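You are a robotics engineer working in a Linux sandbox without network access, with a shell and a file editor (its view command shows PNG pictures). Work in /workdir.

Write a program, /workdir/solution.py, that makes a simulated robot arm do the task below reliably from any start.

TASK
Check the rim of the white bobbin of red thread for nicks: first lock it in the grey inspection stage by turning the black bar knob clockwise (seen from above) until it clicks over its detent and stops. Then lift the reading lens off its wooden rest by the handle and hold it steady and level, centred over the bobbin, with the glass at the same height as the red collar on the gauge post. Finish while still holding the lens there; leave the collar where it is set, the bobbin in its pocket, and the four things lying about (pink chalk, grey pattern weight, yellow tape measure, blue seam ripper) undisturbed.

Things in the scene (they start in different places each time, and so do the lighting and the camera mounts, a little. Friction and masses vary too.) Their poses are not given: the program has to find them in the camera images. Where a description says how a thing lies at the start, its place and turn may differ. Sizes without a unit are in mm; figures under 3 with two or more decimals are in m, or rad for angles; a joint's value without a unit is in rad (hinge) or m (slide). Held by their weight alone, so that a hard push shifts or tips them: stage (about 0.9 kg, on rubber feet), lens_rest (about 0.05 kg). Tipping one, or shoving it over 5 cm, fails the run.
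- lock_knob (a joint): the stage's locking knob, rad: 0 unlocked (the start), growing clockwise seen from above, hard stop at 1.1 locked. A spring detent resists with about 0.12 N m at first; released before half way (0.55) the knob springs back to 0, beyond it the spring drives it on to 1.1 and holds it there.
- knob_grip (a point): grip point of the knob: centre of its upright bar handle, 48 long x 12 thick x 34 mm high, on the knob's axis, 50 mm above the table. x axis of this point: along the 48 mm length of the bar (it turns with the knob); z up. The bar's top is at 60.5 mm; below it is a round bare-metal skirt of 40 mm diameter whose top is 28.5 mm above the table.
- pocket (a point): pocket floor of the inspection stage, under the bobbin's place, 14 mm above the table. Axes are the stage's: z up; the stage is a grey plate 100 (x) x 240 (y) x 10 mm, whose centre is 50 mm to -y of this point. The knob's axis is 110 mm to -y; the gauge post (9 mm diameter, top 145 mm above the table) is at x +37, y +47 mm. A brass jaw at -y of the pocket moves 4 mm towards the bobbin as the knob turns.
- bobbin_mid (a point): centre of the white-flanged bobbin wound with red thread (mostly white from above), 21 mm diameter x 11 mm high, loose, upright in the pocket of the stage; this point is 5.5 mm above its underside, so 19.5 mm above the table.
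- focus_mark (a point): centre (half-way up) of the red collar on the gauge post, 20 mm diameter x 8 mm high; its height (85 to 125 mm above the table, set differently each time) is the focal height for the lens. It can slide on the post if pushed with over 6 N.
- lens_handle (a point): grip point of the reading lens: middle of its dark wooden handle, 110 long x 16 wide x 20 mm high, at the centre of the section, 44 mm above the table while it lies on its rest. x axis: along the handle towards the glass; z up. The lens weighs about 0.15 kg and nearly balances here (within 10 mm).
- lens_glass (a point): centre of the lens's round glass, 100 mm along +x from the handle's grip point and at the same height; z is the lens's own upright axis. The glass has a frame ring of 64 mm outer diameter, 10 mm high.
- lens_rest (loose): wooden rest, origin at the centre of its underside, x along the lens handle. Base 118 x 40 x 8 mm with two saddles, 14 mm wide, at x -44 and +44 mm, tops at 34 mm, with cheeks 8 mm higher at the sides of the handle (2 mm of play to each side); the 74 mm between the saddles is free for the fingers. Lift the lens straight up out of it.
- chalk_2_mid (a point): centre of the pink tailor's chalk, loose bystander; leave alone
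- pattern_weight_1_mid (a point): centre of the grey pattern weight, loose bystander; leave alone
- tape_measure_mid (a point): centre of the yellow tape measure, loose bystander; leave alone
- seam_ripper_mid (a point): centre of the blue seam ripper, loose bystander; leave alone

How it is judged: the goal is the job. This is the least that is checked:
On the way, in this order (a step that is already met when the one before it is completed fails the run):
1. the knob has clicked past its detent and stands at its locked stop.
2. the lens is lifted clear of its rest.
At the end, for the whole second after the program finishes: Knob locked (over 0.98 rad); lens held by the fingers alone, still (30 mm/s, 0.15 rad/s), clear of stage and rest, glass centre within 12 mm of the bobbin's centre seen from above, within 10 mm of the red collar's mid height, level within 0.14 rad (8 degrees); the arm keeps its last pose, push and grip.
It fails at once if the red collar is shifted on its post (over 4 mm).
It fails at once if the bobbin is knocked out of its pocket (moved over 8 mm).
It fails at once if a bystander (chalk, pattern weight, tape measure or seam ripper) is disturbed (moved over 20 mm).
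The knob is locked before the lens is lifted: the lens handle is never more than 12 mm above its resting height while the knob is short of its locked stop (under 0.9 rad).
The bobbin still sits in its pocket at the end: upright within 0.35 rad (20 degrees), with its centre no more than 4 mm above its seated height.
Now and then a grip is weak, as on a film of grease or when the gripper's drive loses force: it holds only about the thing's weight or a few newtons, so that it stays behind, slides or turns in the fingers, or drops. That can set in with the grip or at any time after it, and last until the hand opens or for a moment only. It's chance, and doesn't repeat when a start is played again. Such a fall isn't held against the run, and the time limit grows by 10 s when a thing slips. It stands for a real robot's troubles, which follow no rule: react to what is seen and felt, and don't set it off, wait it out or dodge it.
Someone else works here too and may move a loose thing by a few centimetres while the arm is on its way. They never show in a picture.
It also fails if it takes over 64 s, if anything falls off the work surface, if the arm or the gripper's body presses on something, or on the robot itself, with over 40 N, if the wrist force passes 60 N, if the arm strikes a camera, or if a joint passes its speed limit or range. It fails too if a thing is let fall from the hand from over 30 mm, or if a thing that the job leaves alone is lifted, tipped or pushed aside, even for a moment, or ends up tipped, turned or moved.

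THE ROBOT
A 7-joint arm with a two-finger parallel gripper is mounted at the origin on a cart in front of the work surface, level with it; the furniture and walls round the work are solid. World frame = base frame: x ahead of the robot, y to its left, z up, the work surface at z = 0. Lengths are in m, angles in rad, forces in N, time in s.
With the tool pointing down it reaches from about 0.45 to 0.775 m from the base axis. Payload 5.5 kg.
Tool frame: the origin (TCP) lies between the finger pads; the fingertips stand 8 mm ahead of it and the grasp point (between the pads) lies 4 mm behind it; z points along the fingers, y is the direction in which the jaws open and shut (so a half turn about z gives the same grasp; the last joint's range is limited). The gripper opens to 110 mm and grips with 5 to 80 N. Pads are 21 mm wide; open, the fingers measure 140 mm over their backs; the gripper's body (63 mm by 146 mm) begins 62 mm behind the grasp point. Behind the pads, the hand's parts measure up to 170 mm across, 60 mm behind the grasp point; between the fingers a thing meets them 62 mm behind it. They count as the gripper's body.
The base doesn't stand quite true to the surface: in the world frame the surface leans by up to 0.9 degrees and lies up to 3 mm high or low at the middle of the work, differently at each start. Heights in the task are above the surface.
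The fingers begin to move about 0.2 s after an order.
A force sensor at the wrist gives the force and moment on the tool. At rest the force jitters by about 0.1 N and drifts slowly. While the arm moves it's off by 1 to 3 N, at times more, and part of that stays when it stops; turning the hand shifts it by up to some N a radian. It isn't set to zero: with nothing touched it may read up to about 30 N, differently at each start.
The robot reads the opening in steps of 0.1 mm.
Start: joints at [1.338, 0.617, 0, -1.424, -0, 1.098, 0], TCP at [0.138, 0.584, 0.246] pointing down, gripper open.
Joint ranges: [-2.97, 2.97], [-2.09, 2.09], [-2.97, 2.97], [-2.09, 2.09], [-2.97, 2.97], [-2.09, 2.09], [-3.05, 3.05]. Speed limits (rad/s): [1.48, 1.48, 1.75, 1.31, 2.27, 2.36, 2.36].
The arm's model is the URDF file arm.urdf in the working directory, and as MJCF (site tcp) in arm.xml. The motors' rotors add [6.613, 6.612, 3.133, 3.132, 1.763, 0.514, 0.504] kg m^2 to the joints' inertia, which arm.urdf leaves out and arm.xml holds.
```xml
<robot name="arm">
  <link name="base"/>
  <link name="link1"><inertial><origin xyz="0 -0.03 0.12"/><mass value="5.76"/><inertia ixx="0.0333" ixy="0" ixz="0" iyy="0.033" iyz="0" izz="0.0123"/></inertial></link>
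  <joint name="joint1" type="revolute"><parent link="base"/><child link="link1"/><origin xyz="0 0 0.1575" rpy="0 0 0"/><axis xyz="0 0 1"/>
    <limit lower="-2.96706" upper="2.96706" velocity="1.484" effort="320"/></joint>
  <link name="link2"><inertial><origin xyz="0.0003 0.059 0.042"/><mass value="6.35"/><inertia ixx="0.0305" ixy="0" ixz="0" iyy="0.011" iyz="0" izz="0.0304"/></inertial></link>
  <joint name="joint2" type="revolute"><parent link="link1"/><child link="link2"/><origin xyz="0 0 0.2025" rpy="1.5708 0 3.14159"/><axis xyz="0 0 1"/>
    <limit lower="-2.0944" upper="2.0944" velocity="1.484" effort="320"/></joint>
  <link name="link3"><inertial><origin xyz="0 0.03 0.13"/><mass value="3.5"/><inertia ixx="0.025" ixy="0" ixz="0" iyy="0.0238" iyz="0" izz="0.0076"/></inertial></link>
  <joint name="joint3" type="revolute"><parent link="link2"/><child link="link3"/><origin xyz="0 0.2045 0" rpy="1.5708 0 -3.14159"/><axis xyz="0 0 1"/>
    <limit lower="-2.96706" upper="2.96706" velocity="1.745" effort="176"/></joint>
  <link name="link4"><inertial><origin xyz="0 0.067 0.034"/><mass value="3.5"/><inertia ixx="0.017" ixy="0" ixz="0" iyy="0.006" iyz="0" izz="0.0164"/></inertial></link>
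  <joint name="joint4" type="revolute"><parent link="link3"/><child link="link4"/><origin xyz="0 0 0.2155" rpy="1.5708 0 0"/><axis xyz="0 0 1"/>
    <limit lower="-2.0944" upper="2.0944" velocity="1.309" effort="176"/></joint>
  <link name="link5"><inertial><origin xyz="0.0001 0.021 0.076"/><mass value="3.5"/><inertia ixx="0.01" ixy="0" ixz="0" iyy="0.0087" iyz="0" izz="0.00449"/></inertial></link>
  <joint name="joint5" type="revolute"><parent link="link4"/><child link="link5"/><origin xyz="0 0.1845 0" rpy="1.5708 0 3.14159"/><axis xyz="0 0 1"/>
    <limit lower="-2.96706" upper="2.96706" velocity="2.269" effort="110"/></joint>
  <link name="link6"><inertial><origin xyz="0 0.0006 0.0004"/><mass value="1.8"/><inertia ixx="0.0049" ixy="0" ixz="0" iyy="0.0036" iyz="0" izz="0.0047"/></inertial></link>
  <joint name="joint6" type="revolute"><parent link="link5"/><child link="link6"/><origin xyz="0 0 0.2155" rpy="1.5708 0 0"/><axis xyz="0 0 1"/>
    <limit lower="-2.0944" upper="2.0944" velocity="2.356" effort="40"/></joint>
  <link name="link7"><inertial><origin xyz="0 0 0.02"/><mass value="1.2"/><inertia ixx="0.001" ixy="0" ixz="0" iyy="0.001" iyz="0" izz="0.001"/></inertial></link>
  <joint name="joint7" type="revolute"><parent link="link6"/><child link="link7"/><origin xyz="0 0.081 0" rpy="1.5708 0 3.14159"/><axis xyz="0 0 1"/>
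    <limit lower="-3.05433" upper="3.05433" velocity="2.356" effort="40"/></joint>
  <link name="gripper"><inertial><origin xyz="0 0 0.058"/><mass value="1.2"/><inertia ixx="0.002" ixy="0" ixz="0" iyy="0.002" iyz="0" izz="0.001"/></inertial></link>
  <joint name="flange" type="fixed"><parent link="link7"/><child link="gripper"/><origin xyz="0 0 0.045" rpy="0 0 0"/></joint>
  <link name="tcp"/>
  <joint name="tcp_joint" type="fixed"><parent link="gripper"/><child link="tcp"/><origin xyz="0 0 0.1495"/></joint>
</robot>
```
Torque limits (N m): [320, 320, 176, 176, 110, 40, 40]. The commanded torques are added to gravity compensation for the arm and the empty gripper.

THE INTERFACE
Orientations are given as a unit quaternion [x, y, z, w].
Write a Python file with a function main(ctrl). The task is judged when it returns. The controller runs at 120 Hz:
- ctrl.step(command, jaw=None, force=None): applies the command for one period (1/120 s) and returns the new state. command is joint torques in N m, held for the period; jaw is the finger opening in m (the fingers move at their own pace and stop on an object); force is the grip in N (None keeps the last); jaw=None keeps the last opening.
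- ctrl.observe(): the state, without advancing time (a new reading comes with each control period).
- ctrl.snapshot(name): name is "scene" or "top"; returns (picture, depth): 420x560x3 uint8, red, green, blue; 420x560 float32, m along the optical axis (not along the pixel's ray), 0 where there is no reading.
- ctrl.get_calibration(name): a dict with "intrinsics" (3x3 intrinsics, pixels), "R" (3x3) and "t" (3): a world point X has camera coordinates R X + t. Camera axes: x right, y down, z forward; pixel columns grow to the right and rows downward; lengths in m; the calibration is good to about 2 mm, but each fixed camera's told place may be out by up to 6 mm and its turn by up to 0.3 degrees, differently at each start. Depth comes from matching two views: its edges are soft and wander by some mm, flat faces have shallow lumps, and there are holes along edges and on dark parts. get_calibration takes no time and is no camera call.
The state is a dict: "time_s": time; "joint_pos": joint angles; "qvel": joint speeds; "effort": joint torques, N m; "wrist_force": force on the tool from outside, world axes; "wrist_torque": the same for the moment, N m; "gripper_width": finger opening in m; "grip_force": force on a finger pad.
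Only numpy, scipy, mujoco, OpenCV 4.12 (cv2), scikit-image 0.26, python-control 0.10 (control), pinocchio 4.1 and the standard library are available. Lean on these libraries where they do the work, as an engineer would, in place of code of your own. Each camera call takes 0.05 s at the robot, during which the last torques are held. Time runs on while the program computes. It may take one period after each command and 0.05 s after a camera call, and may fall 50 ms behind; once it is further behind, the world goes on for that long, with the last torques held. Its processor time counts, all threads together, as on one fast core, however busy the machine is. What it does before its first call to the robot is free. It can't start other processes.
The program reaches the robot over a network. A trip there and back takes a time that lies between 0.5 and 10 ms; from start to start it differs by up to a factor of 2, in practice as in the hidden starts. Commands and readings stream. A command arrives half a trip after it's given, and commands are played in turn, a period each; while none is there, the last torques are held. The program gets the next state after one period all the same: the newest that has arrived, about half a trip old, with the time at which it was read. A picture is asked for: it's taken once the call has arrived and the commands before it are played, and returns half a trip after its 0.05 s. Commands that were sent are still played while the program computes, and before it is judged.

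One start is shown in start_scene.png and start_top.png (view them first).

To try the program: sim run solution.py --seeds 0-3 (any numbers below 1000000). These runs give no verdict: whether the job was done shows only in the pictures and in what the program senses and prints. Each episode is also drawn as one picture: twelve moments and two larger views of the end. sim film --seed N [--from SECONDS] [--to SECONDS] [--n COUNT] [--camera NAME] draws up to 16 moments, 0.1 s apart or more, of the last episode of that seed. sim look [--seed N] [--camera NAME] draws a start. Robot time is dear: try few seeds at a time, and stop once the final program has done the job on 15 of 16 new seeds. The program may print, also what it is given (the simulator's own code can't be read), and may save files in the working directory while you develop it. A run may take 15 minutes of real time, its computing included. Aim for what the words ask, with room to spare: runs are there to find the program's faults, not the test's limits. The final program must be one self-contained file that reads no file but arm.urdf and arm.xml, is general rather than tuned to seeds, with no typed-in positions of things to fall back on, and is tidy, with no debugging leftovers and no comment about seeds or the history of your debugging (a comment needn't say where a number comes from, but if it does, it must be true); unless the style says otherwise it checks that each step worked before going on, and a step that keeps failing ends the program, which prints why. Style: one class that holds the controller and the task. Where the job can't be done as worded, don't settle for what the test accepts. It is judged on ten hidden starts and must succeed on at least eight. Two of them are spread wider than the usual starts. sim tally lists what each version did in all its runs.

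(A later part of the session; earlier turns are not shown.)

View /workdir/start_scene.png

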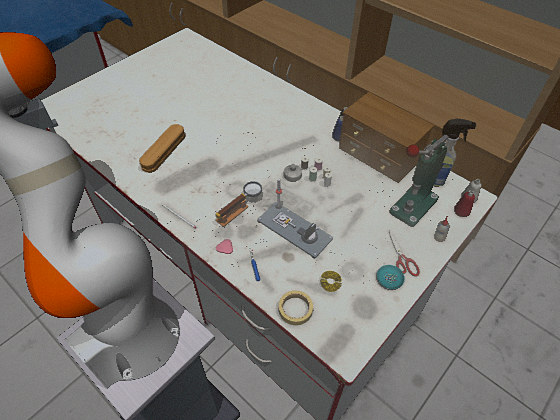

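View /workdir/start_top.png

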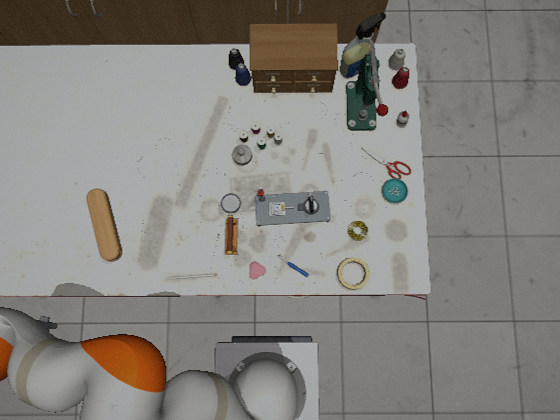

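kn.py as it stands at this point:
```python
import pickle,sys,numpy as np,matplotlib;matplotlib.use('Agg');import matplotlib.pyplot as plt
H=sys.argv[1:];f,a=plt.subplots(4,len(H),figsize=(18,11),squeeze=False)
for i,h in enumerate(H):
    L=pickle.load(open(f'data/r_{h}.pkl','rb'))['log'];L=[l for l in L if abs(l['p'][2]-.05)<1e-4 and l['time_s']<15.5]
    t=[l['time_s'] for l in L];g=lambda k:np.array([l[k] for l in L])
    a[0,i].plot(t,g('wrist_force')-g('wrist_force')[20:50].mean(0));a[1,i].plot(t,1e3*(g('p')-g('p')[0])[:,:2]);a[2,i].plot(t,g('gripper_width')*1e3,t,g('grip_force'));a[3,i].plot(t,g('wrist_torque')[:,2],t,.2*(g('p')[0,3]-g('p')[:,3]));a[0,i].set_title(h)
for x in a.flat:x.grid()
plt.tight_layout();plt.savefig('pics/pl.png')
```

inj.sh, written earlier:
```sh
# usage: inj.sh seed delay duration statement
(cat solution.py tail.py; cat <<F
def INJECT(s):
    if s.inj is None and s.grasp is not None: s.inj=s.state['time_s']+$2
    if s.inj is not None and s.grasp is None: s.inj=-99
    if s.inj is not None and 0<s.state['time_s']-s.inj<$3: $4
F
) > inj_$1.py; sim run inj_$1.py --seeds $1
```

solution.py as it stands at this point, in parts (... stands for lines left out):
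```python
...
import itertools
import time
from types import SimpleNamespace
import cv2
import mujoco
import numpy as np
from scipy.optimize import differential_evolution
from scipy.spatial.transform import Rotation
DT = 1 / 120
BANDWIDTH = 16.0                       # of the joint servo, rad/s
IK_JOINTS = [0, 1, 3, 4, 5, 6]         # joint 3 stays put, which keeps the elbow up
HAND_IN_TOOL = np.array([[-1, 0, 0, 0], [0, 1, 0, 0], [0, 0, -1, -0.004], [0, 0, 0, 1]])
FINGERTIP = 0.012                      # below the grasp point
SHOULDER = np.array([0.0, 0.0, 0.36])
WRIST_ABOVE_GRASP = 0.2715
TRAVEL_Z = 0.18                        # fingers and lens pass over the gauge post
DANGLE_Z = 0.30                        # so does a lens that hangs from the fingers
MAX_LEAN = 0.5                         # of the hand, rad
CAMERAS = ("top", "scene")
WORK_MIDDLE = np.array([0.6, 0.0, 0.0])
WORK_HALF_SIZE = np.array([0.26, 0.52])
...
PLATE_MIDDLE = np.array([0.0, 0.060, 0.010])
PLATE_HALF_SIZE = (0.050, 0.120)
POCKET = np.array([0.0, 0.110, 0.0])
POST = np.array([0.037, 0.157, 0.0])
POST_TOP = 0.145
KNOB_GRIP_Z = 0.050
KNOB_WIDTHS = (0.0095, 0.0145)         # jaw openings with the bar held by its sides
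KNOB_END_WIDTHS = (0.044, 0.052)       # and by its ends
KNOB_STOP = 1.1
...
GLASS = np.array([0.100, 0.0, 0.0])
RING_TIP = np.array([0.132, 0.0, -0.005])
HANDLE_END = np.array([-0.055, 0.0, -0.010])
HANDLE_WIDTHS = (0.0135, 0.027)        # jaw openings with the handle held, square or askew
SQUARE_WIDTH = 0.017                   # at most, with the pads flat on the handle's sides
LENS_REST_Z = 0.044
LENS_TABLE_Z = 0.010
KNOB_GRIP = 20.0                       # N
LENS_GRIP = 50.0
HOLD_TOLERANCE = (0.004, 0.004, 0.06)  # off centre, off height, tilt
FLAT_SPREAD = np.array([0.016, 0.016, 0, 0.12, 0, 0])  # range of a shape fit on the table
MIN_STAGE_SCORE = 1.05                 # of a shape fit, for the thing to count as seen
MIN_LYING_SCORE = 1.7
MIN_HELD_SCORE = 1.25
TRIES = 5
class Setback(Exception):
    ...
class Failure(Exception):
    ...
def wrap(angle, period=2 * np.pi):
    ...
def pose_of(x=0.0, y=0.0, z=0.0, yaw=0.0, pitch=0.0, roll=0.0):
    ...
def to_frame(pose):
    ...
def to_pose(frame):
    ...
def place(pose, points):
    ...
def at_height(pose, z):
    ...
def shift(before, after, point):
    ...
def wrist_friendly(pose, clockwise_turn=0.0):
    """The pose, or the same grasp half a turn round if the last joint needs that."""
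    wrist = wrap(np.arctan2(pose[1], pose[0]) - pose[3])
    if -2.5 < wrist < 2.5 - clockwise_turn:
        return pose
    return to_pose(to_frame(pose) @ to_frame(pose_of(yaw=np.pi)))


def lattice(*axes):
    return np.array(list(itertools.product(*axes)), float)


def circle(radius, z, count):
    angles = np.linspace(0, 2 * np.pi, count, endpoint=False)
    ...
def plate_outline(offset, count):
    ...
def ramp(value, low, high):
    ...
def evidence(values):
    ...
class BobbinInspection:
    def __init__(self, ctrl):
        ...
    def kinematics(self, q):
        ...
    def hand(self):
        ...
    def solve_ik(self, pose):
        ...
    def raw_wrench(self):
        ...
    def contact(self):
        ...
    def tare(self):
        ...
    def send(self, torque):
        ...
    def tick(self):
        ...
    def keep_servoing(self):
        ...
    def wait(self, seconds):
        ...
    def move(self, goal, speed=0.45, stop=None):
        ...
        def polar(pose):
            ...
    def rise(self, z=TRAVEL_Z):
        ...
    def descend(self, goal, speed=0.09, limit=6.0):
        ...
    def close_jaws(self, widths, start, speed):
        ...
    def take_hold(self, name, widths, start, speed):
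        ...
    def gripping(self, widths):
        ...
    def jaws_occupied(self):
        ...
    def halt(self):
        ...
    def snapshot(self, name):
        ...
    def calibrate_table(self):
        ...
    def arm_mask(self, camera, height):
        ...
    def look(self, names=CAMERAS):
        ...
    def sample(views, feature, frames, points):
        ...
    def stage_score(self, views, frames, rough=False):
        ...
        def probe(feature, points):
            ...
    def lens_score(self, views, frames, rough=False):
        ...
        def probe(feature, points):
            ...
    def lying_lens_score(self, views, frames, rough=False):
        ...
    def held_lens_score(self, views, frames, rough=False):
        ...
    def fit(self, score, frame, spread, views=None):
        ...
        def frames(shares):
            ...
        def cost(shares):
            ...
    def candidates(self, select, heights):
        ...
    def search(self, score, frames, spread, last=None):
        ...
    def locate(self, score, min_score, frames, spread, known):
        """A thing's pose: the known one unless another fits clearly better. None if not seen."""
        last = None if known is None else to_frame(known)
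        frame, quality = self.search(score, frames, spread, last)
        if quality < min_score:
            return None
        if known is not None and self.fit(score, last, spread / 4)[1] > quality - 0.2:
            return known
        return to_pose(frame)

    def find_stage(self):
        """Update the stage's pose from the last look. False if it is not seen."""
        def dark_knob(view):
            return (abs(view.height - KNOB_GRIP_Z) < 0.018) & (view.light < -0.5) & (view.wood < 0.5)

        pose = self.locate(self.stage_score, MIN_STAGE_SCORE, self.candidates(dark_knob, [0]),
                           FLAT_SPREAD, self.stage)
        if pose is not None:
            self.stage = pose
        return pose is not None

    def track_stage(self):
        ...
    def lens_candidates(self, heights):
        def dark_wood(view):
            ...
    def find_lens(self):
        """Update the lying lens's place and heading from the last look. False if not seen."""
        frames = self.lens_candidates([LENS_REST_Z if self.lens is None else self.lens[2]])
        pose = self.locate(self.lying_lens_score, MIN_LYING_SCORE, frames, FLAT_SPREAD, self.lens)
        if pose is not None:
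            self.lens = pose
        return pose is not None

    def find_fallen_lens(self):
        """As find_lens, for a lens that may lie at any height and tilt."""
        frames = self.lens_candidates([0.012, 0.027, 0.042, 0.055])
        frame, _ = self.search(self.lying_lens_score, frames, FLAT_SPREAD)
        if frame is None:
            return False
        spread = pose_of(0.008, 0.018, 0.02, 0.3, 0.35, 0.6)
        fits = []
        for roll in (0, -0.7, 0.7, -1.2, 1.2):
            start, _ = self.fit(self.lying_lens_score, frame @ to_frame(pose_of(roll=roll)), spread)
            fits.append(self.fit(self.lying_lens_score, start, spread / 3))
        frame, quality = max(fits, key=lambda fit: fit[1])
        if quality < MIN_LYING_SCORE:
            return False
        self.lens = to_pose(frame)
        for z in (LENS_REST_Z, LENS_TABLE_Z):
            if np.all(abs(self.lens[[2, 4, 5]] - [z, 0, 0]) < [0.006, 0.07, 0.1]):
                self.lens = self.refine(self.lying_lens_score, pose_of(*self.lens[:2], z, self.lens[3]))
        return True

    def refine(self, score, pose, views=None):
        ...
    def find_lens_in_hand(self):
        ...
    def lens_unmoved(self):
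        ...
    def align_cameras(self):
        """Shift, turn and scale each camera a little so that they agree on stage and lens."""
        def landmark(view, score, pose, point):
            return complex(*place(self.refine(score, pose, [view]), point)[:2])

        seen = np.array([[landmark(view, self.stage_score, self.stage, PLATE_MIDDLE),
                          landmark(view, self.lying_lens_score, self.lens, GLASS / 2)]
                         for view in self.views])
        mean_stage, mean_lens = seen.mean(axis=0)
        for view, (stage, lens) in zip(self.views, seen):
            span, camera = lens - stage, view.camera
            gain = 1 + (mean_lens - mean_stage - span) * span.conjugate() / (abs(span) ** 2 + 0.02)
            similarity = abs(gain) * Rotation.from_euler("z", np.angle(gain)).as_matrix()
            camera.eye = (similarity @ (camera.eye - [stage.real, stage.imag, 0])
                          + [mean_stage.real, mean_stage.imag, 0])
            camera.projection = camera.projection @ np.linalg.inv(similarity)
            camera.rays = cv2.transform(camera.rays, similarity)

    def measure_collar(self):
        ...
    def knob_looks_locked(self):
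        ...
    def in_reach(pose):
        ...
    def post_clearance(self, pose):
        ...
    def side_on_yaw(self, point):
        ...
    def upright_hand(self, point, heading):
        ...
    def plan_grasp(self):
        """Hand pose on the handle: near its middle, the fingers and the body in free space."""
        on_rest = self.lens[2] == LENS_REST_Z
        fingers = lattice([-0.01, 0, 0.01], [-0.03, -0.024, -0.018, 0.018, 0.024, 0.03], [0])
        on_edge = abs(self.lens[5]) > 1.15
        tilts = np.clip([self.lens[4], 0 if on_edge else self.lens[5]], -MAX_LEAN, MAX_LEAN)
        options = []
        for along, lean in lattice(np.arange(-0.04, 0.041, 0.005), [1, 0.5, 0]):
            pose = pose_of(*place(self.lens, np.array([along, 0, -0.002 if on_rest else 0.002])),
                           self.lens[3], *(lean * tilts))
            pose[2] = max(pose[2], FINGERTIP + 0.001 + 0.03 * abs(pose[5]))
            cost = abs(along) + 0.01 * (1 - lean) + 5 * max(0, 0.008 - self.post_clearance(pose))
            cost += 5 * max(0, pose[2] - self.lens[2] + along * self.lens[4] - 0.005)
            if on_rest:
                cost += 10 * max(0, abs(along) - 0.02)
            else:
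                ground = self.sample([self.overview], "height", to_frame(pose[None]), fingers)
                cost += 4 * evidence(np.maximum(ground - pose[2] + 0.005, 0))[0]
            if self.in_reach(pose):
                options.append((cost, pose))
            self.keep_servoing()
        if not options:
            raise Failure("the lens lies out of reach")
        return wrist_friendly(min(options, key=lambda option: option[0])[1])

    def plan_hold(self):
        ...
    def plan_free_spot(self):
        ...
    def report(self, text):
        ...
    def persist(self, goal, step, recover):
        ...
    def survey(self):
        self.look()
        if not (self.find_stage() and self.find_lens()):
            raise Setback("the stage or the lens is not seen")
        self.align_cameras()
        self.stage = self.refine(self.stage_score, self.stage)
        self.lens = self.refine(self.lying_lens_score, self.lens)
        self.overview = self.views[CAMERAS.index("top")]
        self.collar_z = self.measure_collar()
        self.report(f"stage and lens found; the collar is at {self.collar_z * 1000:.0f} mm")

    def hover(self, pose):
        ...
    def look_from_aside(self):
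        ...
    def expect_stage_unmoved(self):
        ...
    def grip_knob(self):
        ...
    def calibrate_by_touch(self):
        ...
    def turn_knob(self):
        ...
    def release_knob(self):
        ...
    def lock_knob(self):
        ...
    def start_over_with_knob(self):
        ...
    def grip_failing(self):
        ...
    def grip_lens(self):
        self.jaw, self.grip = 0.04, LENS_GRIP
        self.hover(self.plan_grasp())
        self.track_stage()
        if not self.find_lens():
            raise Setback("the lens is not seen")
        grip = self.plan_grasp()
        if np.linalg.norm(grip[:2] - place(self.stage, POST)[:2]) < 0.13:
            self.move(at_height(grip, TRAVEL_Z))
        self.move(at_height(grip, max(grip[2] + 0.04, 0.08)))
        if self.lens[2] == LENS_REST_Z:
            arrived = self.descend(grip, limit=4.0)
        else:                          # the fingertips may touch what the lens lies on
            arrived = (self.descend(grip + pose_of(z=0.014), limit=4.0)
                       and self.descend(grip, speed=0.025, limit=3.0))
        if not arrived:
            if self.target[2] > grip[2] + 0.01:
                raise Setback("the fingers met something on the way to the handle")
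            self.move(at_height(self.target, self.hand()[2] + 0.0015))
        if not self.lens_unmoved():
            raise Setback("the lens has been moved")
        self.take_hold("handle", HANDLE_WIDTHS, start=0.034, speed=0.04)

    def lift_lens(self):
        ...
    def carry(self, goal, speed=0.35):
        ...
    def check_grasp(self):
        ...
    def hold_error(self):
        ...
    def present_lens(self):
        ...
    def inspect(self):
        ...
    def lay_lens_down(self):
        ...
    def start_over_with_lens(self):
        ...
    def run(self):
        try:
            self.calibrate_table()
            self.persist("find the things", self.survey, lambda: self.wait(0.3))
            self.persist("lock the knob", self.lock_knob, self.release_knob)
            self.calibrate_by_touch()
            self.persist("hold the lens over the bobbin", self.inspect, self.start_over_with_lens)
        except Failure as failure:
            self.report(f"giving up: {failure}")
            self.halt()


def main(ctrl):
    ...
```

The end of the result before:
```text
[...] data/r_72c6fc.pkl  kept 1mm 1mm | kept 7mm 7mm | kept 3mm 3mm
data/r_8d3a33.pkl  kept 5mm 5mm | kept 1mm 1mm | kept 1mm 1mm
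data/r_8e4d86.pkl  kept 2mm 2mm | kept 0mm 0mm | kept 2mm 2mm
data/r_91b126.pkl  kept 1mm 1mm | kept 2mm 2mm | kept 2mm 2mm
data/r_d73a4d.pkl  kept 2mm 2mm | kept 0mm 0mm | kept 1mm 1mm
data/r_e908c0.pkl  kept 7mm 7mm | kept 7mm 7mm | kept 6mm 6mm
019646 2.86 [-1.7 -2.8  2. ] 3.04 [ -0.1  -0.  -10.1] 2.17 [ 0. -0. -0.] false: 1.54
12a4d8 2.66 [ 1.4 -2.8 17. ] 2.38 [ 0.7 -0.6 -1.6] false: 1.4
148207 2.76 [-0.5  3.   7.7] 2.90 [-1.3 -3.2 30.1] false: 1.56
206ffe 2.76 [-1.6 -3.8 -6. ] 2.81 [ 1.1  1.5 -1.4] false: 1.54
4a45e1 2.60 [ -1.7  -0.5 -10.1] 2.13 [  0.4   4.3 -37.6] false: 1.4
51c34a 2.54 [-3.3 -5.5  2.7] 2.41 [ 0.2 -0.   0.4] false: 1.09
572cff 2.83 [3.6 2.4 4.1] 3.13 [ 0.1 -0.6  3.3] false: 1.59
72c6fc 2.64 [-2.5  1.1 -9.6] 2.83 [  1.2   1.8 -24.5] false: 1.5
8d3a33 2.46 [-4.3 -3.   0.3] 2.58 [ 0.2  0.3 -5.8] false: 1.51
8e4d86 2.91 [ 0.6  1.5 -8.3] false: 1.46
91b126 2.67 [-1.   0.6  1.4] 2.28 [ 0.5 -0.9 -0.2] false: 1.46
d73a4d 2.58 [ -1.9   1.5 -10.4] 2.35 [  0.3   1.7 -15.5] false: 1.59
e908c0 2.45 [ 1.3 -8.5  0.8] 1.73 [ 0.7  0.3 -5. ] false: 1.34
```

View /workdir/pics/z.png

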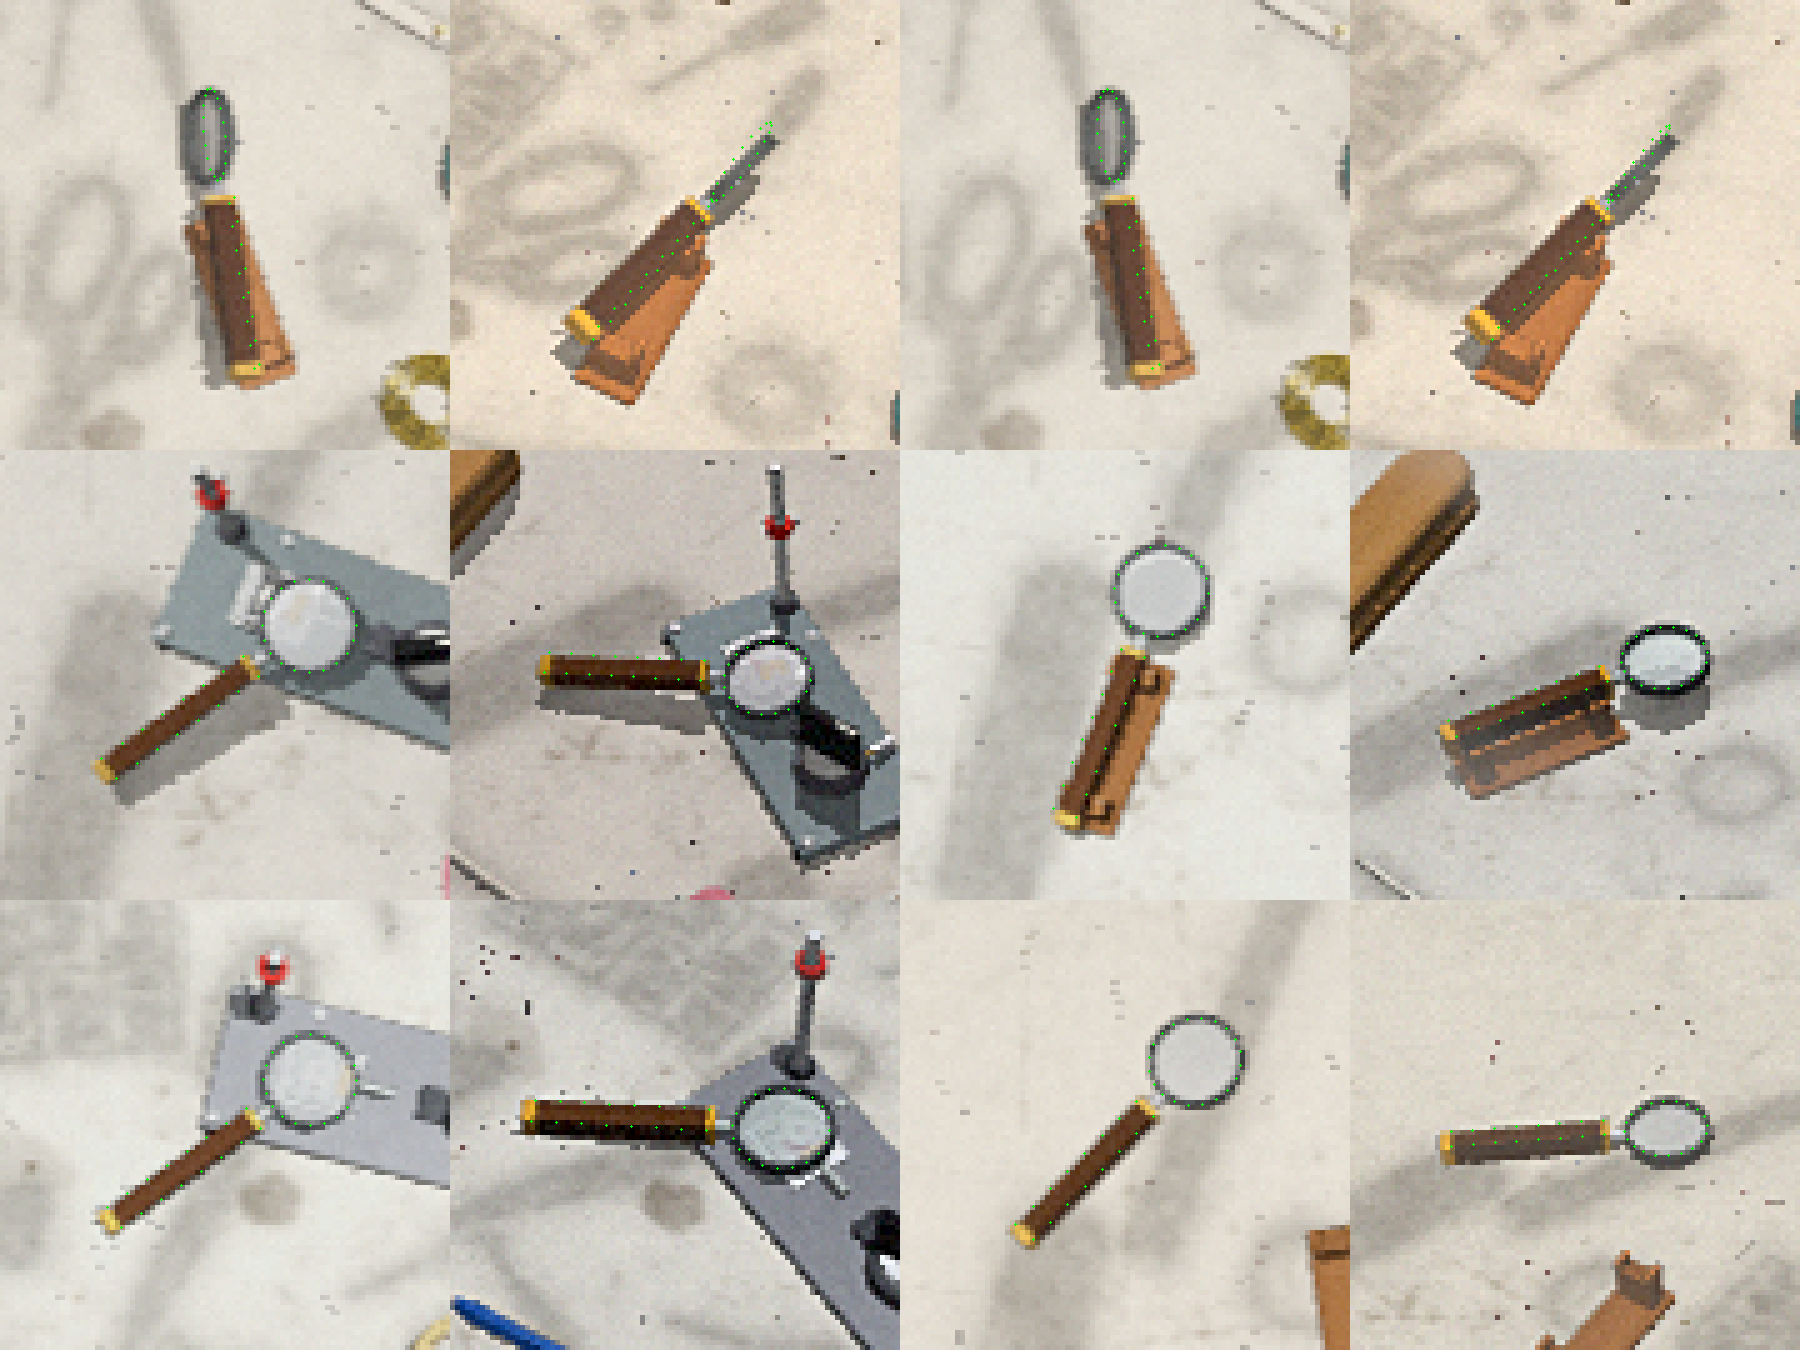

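```bash
cd /workdir; python3 - <<'E'
s=open('solution.py').read()
def rep(a,b):
    global s
    assert a in s,a
    s=s.replace(a,b)
rep('''        last = None if known is None else to_frame(known)
''','''        last = None
        if known is not None:          # it is near by, and may look dim in the arm's shadow
            last, min_score = to_frame(known), 0.8 * min_score
            frames = frames[np.linalg.norm(frames[:, :2, 3] - known[:2], axis=1) < 0.12]
''')
rep("self.refine(self.lying_lens_score","self.refine(self.lens_score")
rep("landmark(view, self.lying_lens_score","landmark(view, self.lens_score")
rep('''        if pose is not None:
            self.lens = pose
''','''        if pose is not None and pose is not self.lens:
            self.lens = self.refine(self.lens_score, pose) if lies_on_rest(pose) else pose
''')
rep("self.lens[2] == LENS_REST_Z","lies_on_rest(self.lens)")
rep("def lattice(",'''def lies_on_rest(lens):
    return np.allclose(lens[[2, 4, 5]], [LENS_REST_Z, 0, 0], atol=1e-4)


def lattice(''')
rep('''self.lock_knob, self.release_knob)
            self.calibrate_by_touch()
''','''self.lock_knob, self.start_over_with_knob)
''')
open('solution.py','w').write(s)
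E
cat solution.py tail.py > dev.py; sim run dev.py --seeds 11;  sim run dev.py --seeds 15-18;  bash inj.sh 10 0.2 0.25 s.jaw=0.021; sim tally | tail -4; python3 kn.py 572cff 51c34a
```

```text
seed 11: ran (41.9 s, 0.16 s of it while the program computed)
  peaks (forces smoothed over 0.04 s; joint_speed as a share of its limit): {'wrist_N': 3.66, 'joint_speed': 0.72}
  printed:
      0.8 s  stage and lens found; the collar is at 87 mm
      5.5 s  the stage has been moved
     14.1 s  the stage has been moved
     22.7 s  the stage has been moved
     31.3 s  the stage has been moved
     39.9 s  the stage has been moved
     39.9 s  giving up: could not lock the knob: the stage has been moved
    log 572cff
seed 11 drawn, picture: /workdir/pics/film_26_11.png
1 run
seed 15: ran (30.75 s, 0.09 s of it while the program computed)
  peaks (forces smoothed over 0.04 s; joint_speed as a share of its limit): {'wrist_N': 3.63, 'joint_speed': 0.72}
  printed:
      0.8 s  stage and lens found; the collar is at 87 mm
     12.2 s  knob gripped; cameras corrected by 0.5 mm
     15.9 s  knob locked; its stop was felt at 1.11 rad
     22.3 s  lens lifted
     29.4 s  holding the lens: 0.6 mm off centre, 0.7 mm off height, tilt 0.000 rad
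    log 4aa884
seed 16: ran (26.92 s, 0.09 s of it while the program computed)
  peaks (forces smoothed over 0.04 s; joint_speed as a share of its limit): {'wrist_N': 4.29, 'joint_speed': 0.77}
  printed:
      0.7 s  stage and lens found; the collar is at 115 mm
     12.3 s  knob gripped; cameras corrected by 2.1 mm
     15.9 s  knob locked; its stop was felt at 1.10 rad
     21.2 s  lens lifted
     25.5 s  holding the lens: 0.3 mm off centre, 0.2 mm off height, tilt 0.000 rad
    log d22010
seed 17: ran (28.97 s, 0.14 s of it while the program computed)
  peaks (forces smoothed over 0.04 s; joint_speed as a share of its limit): {'wrist_N': 3.66, 'joint_speed': 0.72}
  printed:
      0.7 s  stage and lens found; the collar is at 108 mm
     12.2 s  knob gripped; cameras corrected by 5.9 mm
     15.8 s  knob locked; its stop was felt at 1.11 rad
     21.8 s  lens lifted
     27.5 s  holding the lens: 0.5 mm off centre, 0.4 mm off height, tilt 0.000 rad
    log f515df
seed 18: ran (28.27 s, 0.1 s of it while the program computed)
  peaks (forces smoothed over 0.04 s; joint_speed as a share of its limit): {'wrist_N': 3.96, 'joint_speed': 0.78}
  printed:
      0.8 s  stage and lens found; the collar is at 101 mm
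     12.8 s  knob gripped; cameras corrected by 4.3 mm
     16.3 s  knob locked; its stop was felt at 1.09 rad
     21.9 s  lens lifted
     26.9 s  holding the lens: 0.4 mm off centre, 0.9 mm off height, tilt 0.000 rad
    log cebb43
seed 15 drawn, picture: /workdir/pics/film_30_15.png
seed 16 drawn, picture: /workdir/pics/film_30_16.png
seed 17 drawn, picture: /workdir/pics/film_30_17.png
seed 18 drawn, picture: /workdir/pics/film_30_18.png
4 run
seed 10: ran (62.01 s, 0.3 s of it while the program computed)
  peaks (forces smoothed over 0.04 s; joint_speed as a share of its limit): {'wrist_N': 5.57, 'joint_speed': 0.99}
  printed:
      0.7 s  stage and lens found; the collar is at 121 mm
     12.8 s  knob gripped; cameras corrected by 6.2 mm
     16.4 s  knob locked; its stop was felt at 1.11 rad
     22.6 s  no firm grip on the handle; opening again
     25.1 s  lens lifted
     25.9 s  the lens has dropped
     38.5 s  lens lifted
     40.5 s  the handle is held askew
     55.5 s  lens lifted
     60.5 s  holding the lens: 0.8 mm off centre, 0.1 mm off height, tilt 0.000 rad
    log 51c34a
seed 10 drawn, picture: /workdir/pics/film_31_10.png
1 run
version 12, inj_13.py: 1 runs, on seeds 13; peak wrist force 5 N, highest fall 1 mm, largest shift of a thing to be left alone 0 mm
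version 13, dev.py: 5 runs, on seeds 11,15-18; peak wrist force 4 N, highest fall 0 mm, largest shift of a thing to be left alone 0 mm
version 14, inj_10.py: 1 runs, on seeds 10; peak wrist force 6 N, highest fall 26 mm, largest shift of a thing to be left alone 0 mm
The program as it stands hasn't run.
/workdir/kn.py:6: RuntimeWarning: Mean of empty slice.
  a[0,i].plot(t,g('wrist_force')-g('wrist_force')[20:50].mean(0));a[1,i].plot(t,1e3*(g('p')-g('p')[0])[:,:2]);a[2,i].plot(t,g('gripper_width')*1e3,t,g('grip_force'));a[3,i].plot(t,g('wrist_torque')[:,2],t,.2*(g('p')[0,3]-g('p')[:,3]));a[0,i].set_title(h)
numpy/_core/_methods.py:144: RuntimeWarning: invalid value encountered in scalar divide
  ret = ret.dtype.type(ret / rcount)
Traceback (most recent call last):
  File "/workdir/kn.py", line 6, in <module>
    a[0,i].plot(t,g('wrist_force')-g('wrist_force')[20:50].mean(0));a[1,i].plot(t,1e3*(g('p')-g('p')[0])[:,:2]);a[2,i].plot(t,g('gripper_width')*1e3,t,g('grip_force'));a[3,i].plot(t,g('wrist_torque')[:,2],t,.2*(g('p')[0,3]-g('p')[:,3]));a[0,i].set_title(h)
                                                                                              ~~~~~~^^^
IndexError: index 0 is out of bounds for axis 0 with size 0
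```

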